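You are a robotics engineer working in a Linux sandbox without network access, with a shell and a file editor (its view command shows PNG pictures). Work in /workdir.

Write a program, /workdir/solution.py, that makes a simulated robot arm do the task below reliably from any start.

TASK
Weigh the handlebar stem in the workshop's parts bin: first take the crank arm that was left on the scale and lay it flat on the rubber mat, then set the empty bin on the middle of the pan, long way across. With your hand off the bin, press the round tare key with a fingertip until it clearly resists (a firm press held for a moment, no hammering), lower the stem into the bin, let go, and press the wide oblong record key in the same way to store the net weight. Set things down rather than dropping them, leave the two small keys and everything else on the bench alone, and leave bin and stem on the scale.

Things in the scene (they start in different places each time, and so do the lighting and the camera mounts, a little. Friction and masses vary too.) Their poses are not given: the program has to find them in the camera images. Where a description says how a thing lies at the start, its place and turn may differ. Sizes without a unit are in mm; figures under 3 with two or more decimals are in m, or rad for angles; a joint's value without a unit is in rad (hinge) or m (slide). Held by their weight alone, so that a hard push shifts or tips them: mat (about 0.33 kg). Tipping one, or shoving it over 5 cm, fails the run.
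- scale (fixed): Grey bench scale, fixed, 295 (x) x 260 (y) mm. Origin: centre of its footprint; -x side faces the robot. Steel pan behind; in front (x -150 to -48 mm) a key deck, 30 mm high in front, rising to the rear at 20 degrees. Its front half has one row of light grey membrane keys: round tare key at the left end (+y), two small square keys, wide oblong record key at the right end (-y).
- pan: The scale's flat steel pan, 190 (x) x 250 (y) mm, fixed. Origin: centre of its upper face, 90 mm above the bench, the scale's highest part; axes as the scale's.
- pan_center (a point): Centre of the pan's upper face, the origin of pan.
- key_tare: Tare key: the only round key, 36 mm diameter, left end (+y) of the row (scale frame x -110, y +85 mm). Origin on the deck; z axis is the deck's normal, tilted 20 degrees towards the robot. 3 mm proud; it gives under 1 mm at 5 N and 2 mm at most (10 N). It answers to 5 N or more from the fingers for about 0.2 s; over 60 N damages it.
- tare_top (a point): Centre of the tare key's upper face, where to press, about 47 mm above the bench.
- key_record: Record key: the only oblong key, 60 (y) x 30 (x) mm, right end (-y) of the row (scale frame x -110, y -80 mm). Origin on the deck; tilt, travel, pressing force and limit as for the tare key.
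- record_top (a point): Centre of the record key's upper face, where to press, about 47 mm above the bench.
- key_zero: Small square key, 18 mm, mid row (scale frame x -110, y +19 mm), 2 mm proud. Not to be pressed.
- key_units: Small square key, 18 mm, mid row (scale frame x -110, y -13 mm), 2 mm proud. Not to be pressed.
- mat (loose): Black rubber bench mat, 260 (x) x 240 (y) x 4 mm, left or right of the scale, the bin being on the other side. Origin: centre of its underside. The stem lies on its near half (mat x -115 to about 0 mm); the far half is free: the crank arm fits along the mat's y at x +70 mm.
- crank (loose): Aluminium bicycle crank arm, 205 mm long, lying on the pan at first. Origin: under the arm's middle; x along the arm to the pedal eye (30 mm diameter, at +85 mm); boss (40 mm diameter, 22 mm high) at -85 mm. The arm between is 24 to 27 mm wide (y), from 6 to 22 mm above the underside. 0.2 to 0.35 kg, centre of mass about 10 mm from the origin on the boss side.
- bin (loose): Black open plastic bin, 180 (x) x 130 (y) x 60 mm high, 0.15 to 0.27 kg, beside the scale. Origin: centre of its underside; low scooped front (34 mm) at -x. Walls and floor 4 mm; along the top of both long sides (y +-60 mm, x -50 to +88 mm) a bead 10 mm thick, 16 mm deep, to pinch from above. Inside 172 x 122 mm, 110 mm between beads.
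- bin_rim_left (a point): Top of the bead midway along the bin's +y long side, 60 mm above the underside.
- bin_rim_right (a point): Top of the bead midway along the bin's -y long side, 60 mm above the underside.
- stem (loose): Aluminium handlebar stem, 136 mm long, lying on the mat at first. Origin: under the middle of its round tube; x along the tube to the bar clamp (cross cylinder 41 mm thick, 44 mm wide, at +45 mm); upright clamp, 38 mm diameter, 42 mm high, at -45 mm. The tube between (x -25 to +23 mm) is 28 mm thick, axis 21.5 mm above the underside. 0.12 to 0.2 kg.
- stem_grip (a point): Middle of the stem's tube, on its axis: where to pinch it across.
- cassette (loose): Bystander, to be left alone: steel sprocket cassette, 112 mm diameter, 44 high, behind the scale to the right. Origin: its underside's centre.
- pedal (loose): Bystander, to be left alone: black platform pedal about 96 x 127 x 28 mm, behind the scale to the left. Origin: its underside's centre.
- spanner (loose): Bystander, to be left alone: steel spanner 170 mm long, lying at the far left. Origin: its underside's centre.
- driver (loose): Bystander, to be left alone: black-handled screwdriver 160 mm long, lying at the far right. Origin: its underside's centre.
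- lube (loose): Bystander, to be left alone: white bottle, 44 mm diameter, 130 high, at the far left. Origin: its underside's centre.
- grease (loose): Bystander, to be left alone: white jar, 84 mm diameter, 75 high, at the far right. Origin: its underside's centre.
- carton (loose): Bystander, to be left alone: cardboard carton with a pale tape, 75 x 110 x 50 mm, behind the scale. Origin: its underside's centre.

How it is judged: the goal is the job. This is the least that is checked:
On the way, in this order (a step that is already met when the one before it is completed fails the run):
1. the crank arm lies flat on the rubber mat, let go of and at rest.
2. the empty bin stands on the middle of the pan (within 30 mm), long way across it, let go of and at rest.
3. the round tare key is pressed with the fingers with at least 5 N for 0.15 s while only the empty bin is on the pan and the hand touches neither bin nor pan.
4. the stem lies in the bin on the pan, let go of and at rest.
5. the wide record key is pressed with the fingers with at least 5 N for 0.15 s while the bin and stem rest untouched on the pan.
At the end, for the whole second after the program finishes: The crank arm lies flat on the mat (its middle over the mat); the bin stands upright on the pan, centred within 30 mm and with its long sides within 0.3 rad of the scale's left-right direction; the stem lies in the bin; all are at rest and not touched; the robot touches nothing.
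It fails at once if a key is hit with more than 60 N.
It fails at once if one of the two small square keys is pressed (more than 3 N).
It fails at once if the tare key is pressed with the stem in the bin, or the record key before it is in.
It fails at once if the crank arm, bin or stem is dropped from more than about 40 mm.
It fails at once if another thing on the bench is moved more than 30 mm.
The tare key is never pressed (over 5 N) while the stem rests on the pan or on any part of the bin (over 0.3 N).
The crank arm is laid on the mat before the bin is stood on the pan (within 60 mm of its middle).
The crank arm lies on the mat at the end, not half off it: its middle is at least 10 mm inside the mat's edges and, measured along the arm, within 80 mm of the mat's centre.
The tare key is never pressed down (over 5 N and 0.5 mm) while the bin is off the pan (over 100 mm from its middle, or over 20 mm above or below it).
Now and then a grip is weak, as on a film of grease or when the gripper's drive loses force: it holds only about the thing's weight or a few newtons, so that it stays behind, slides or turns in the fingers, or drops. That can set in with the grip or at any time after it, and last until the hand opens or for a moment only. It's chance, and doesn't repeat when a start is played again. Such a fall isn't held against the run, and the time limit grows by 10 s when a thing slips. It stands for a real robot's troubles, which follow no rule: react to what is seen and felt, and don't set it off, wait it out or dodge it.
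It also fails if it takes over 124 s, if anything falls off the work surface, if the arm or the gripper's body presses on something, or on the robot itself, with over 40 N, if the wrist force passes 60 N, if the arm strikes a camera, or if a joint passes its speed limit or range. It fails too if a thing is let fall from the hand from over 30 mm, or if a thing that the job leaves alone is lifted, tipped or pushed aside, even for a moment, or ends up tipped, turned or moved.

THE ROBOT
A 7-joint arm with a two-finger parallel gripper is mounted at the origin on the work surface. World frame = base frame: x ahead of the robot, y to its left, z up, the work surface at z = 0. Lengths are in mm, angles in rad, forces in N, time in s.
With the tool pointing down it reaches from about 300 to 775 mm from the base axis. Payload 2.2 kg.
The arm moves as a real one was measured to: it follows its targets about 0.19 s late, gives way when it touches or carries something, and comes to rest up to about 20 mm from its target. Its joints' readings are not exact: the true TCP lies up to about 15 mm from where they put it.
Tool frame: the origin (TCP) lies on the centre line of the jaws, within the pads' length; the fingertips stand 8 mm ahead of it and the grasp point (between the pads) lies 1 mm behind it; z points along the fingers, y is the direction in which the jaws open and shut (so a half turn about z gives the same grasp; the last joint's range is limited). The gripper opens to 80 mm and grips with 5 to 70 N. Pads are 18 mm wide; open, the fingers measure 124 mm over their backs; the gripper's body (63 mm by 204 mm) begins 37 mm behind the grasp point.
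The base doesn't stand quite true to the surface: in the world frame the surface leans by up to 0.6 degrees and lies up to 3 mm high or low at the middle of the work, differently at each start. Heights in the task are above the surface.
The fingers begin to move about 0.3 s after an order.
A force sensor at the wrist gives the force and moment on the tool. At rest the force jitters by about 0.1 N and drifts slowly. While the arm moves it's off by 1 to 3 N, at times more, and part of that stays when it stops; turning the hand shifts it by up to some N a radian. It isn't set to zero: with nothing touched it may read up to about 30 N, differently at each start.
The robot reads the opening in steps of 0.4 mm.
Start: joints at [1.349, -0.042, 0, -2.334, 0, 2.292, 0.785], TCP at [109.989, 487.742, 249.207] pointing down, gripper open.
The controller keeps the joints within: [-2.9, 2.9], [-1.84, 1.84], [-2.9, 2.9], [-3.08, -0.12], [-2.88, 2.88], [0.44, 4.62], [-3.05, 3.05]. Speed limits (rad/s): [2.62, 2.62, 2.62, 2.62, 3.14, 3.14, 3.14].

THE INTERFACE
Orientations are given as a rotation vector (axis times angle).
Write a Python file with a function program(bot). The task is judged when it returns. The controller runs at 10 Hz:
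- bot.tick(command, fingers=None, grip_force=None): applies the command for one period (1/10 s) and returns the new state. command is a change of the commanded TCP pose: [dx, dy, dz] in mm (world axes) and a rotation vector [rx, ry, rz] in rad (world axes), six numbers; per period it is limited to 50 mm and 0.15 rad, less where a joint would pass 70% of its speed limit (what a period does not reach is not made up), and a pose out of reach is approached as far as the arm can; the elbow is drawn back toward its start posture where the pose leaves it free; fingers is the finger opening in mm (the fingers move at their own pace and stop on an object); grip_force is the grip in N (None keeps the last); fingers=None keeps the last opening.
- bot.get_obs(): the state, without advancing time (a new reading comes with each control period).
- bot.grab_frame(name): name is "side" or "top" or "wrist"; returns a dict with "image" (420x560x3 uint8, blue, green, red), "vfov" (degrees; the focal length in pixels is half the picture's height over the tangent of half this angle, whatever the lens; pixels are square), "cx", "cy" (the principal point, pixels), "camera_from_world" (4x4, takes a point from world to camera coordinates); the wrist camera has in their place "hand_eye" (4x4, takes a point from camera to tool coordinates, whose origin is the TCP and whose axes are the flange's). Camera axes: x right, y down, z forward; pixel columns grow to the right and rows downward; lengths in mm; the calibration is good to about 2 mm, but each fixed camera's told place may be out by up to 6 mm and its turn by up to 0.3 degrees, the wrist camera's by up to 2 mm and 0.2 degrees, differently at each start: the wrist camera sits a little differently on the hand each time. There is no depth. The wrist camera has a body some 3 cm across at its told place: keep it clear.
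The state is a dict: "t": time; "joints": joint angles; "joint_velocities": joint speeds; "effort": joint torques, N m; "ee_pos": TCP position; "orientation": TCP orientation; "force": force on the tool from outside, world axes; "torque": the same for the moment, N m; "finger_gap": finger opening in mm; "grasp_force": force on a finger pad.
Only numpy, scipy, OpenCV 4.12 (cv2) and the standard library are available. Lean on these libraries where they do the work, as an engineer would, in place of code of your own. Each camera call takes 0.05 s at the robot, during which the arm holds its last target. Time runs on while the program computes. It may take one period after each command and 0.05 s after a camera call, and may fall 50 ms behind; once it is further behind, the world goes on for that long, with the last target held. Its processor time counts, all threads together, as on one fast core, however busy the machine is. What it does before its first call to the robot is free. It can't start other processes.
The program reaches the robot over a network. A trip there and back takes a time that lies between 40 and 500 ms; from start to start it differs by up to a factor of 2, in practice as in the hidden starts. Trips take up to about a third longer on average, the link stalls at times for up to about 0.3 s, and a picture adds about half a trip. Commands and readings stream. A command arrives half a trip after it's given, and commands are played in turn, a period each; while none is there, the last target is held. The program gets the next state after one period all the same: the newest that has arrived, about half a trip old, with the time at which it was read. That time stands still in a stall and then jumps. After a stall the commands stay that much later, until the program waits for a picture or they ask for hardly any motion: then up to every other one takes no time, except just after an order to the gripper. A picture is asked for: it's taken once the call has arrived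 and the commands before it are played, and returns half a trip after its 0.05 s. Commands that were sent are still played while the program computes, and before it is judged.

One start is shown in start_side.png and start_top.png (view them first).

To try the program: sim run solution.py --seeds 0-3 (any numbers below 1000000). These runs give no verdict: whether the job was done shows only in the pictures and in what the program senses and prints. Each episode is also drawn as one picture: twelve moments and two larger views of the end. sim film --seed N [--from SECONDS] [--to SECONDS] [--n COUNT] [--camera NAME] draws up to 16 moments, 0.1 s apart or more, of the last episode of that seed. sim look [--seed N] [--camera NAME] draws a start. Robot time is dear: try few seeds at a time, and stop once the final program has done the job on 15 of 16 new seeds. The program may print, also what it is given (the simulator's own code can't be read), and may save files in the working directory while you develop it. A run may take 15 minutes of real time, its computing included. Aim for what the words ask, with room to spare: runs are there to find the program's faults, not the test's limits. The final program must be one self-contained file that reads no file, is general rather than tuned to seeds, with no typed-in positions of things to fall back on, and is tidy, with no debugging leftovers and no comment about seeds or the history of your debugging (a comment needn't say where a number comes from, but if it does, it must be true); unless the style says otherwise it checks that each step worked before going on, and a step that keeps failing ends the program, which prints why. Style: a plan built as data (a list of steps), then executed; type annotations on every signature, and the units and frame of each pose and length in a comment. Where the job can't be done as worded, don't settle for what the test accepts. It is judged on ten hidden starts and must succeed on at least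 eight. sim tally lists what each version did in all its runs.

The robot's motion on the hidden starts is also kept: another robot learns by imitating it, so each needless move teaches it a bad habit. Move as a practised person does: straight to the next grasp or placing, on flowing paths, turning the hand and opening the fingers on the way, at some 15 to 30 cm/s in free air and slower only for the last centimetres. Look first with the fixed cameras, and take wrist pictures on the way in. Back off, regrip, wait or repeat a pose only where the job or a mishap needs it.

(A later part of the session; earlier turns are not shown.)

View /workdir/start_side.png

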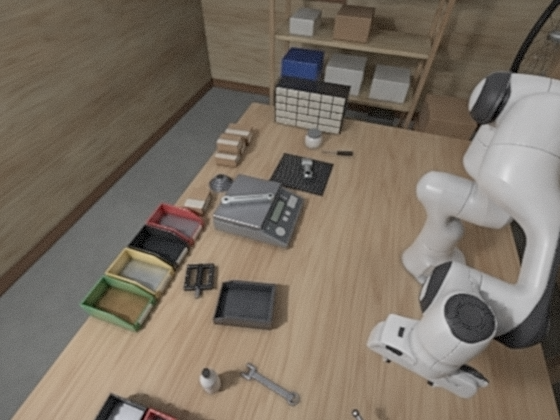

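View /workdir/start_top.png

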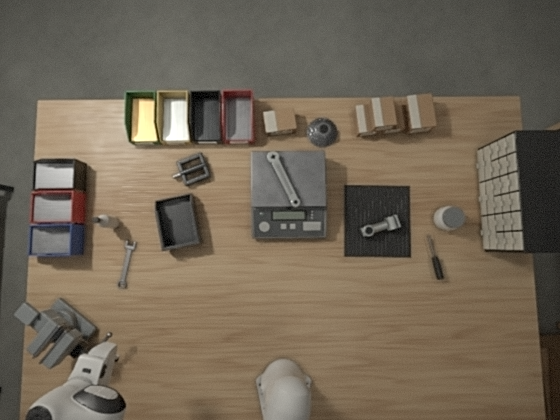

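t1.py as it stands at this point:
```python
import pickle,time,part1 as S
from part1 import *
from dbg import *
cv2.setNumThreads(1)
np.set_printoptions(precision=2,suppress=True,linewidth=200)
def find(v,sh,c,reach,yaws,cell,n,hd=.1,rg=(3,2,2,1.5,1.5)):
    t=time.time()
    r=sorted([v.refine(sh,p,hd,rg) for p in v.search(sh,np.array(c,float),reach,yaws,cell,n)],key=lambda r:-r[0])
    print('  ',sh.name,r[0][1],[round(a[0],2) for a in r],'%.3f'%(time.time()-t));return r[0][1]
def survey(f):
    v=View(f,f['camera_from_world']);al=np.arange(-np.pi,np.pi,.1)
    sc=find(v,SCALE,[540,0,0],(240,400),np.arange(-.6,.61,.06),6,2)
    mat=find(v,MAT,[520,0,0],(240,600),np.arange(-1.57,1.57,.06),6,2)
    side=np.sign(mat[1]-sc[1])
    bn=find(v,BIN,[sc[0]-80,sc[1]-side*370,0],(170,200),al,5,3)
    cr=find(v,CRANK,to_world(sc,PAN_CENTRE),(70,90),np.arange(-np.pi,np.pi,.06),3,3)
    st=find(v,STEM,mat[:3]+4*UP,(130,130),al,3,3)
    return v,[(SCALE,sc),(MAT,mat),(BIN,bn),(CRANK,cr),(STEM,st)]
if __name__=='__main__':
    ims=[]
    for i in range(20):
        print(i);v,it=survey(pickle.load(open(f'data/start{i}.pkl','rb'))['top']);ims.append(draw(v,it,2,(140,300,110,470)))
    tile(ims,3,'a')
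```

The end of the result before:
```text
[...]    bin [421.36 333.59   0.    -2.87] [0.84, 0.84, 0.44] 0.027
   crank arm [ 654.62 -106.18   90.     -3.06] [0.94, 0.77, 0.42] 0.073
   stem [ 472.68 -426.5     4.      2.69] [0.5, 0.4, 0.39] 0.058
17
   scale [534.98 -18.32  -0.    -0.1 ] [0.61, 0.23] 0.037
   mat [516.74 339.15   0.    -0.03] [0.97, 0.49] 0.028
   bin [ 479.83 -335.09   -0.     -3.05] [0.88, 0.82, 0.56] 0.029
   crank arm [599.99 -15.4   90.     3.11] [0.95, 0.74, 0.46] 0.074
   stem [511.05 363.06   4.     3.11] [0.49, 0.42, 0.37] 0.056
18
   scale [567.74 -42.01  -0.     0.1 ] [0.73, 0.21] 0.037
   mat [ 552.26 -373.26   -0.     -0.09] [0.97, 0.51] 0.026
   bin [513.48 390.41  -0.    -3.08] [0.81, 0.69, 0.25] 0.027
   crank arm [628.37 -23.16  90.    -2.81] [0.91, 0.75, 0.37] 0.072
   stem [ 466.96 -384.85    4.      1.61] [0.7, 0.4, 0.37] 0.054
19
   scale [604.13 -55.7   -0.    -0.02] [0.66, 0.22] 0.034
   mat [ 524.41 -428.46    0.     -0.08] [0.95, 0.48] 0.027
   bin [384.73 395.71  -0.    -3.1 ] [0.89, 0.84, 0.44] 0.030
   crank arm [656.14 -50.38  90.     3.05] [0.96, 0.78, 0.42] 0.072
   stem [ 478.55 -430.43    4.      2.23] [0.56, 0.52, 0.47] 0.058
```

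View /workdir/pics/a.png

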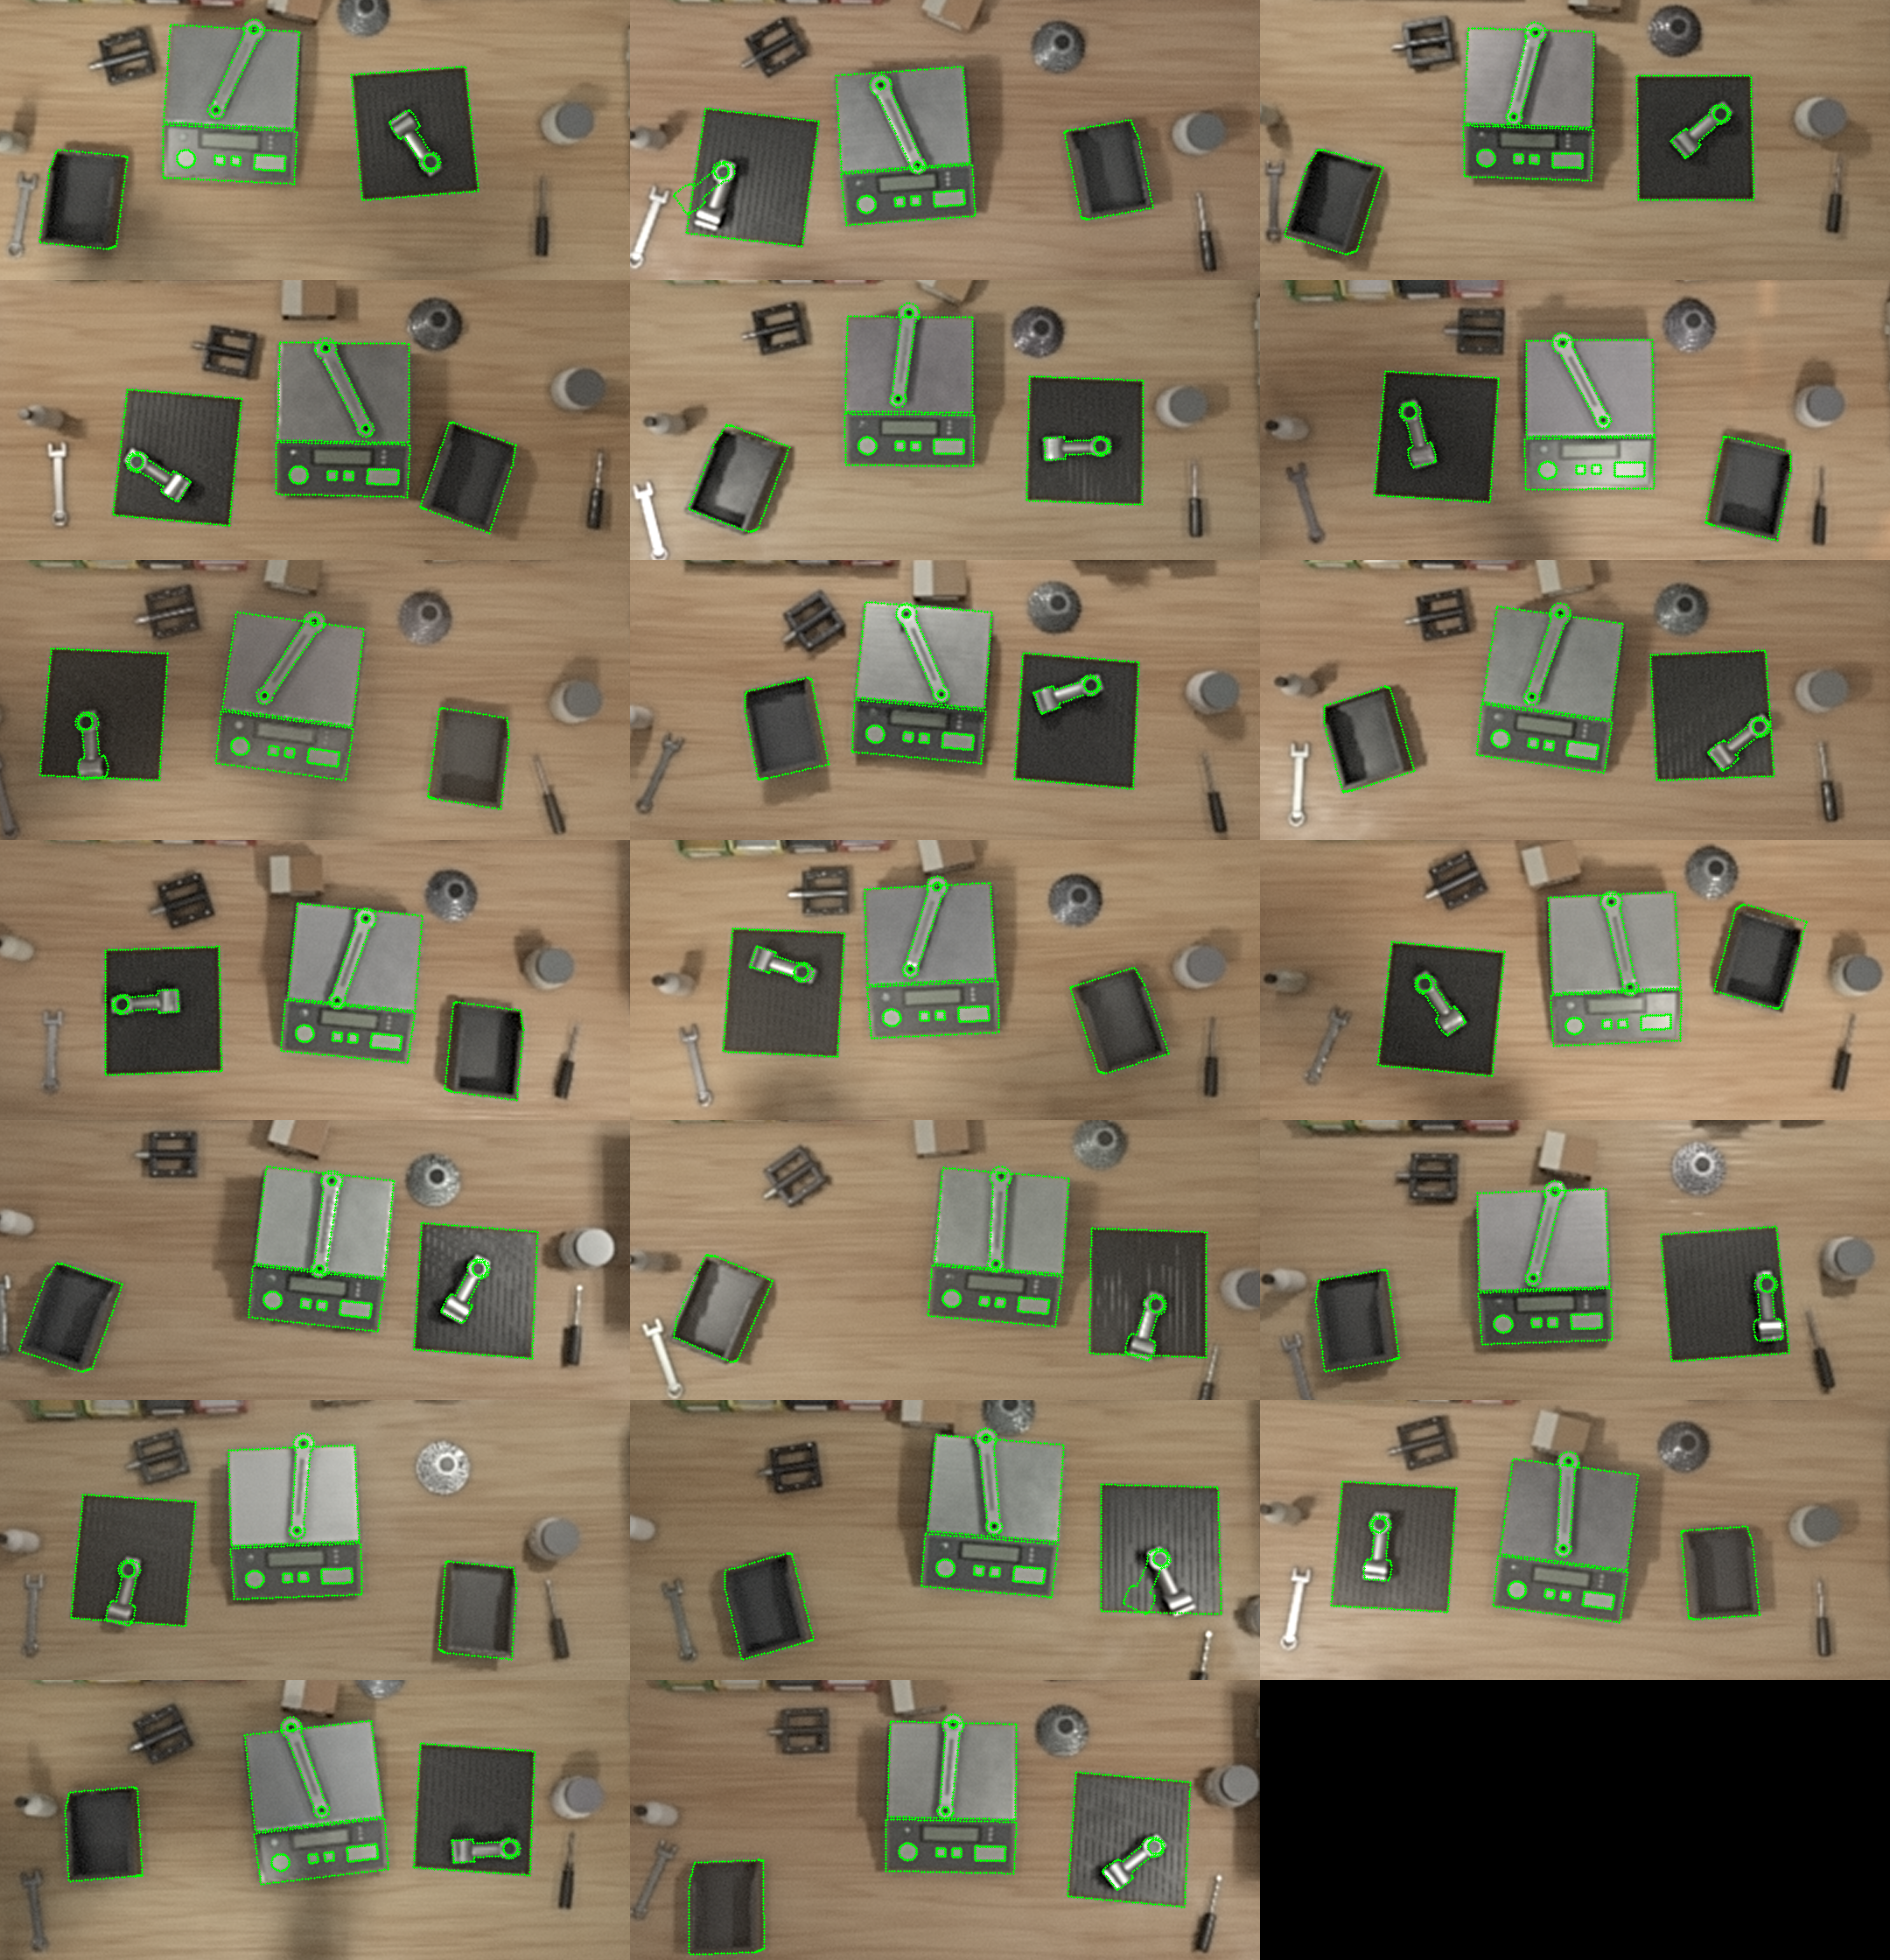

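```bash
cd /workdir; cat > t2.py <<'E'
from t1 import *
def plan(v,p,z,hx,hy,s):
    A=np.array([[1/s,0,-hx],[0,-1/s,hy],[0,0,z],[0,0,1.]]);T=np.eye(4);T[:3,:3]=turn(p[3]);T[:3,3]=p[:3]
    im=cv2.warpPerspective(v.image,v.projection@T@A,(int(2*hx*s),int(2*hy*s)),flags=cv2.INTER_CUBIC|cv2.WARP_INVERSE_MAP).clip(0,255).astype('u1')
    for x in range(-100,101,10): cv2.line(im,(int((x+hx)*s),0),(int((x+hx)*s),25 if x%50==0 else 10),(0,255,0))
    for y in range(-30,31,10): cv2.line(im,(0,int((y+hy)*s)),(15,int((y+hy)*s)),(0,255,0))
    return im
ims=[];pl=[]
for n in ('p117','p40'):
    top,side,log,pics=pickle.load(open(f'data/{n}.pkl','rb'))
    v,it=survey(top);P=dict(it)
    if n=='p40': P[STEM]=np.array([438,412,4,2.85])
    pl.append(plan(v,P[STEM],30,110,40,4))
    for i,shs in ((0,(SCALE,CRANK)),(1,(SCALE,CRANK)),(2,(SCALE,CRANK)),(3,(SCALE,CRANK)),(4,(SCALE,)),(5,(SCALE,)),(6,(SCALE,)),(7,(SCALE,)),(9,(SCALE,)),(10,(MAT,STEM)),(11,(MAT,STEM)),(13,(MAT,STEM)),(16,(BIN,)),(17,(BIN,)),(18,(BIN,)),(19,(BIN,))):
        v=wv(S,*pics[i][:2]);print(i)
        r=[(sh,find(v,sh,P[sh][:3],(30,30),P[sh][3]+np.arange(-.1,.11,.05),2,1,15,(6,4,3,2,2))) for sh in shs]
        if i%2: ims.append(draw(v,r,1))
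        if i==1: pl.append(plan(v,r[1][1],22,110,40,4))
        if i in(11,13): pl.append(plan(v,r[1][1],35,110,40,4))
tile(ims,3,'a');tile(pl,2,'b')
E
python3 t2.py
```

View /workdir/pics/a.png

View /workdir/pics/b.png

```text
   scale [613.9  117.61  -0.    -0.03] [0.69, 0.21] 0.053
   mat [ 568.79 -254.78   -0.      0.09] [0.97, 0.27] 0.040
   bin [425.17 405.6   -0.     3.06] [0.83, 0.8, 0.38] 0.042
   crank arm [673.32 108.54  90.     2.73] [0.91, 0.69, 0.4] 0.090
   stem [ 545.43 -254.12    4.      0.58] [0.56, 0.35, 0.34] 0.073
0
   scale [634.01 112.06   2.07  -0.07] [0.7] 0.022
   crank arm [691.03 102.65  91.22   2.69] [0.41] 0.013
1
   scale [628.19 112.38   2.17  -0.07] [0.64] 0.020
   crank arm [685.89 104.9   92.36   2.72] [0.5] 0.012
2
   scale [630.48 112.46  -3.98  -0.07] [0.55] 0.022
   crank arm [687.1  105.63  86.98   2.72] [0.4] 0.014
3
   scale [626.94 112.68   1.69  -0.07] [0.59] 0.019
   crank arm [683.96 104.97  91.11   2.73] [0.29] 0.015
4
   scale [602.   124.56   2.21  -0.04] [0.45] 0.022
5
   scale [623.18 122.35   2.65  -0.04] [0.46] 0.020
6
   scale [622.24 100.89   5.44  -0.04] [0.32] 0.021
7
   scale [626.21 119.81   4.64  -0.04] [0.31] 0.023
9
   scale [628.1  113.28   2.63  -0.05] [0.53] 0.020
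10
   mat [ 583.32 -278.18    4.83    0.07] [0.79] 0.012
   stem [ 556.23 -271.      8.94    0.61] [0.71] 0.011
11
   mat [ 581.8  -266.99    6.1     0.07] [0.86] 0.010
   stem [ 554.09 -260.11   10.36    0.62] [0.7] 0.012
13
   mat [ 576.21 -275.7     1.22    0.06] [0.43] 0.013
   stem [ 550.62 -263.32    9.      0.61] [0.68] 0.013
16
   bin [431.87 418.36  -2.58   3.05] [0.66] 0.010
17
   bin [431.24 411.69   3.7    3.06] [0.66] 0.009
18
   bin [435.38 402.96  -3.52   3.05] [0.81] 0.011
19
   bin [429.9  407.24  -0.47   3.06] [0.6] 0.010
   scale [531.51  40.58   0.     0.08] [0.66, 0.2] 0.047
   mat [466.89 358.73   0.    -0.1 ] [0.97, 0.52] 0.033
   bin [ 490.25 -369.26    0.     -2.96] [0.9, 0.84, 0.53] 0.034
   crank arm [567.04  50.47  90.    -2.7 ] [0.96, 0.79, 0.48] 0.086
   stem [448.47 444.86   4.     2.24] [0.42, 0.41, 0.38] 0.068
0
   scale [543.88  39.06   3.2    0.08] [0.52] 0.020
   crank arm [579.3   48.13  92.86  -2.72] [0.54] 0.017
1
   scale [535.84  44.07   0.22   0.09] [0.42] 0.020
   crank arm [574.11  51.66  94.2   -2.71] [0.5] 0.013
2
   scale [543.57  40.53  -1.4    0.07] [0.47] 0.023
   crank arm [575.14  50.89  88.72  -2.71] [0.54] 0.027
3
   scale [532.92  42.13  -1.88   0.07] [0.38] 0.021
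   crank arm [573.79  54.9   90.5   -2.71] [0.41] 0.014
4
   scale [516.87  46.99   2.61   0.07] [0.32] 0.022
5
   scale [536.07  47.     1.59   0.08] [0.31] 0.023
6
   scale [537.55  30.1    3.23   0.08] [0.29] 0.023
7
   scale [540.3   43.32   0.82   0.08] [0.28] 0.022
9
   scale [540.58  39.16   4.43   0.07] [0.48] 0.022
10
   mat [479.37 368.57  -2.01  -0.09] [0.34] 0.012
   stem [439.61 436.91   4.67   2.85] [0.55] 0.013
11
   mat [479.55 357.53  -3.88  -0.12] [0.59] 0.011
   stem [435.67 425.19   7.78   2.84] [0.59] 0.013
13
   mat [480.76 351.22  -2.55  -0.12] [0.5] 0.014
   stem [434.49 421.65   4.64   2.84] [0.57] 0.014
16
   bin [ 495.38 -381.6     1.86   -2.97] [0.83] 0.010
17
   bin [ 493.66 -377.61    2.3    -2.97] [0.87] 0.009
18
   bin [ 498.32 -366.53   -3.85   -2.97] [0.7] 0.010
19
   bin [ 493.84 -376.41    2.87   -2.97] [0.51] 0.008
```

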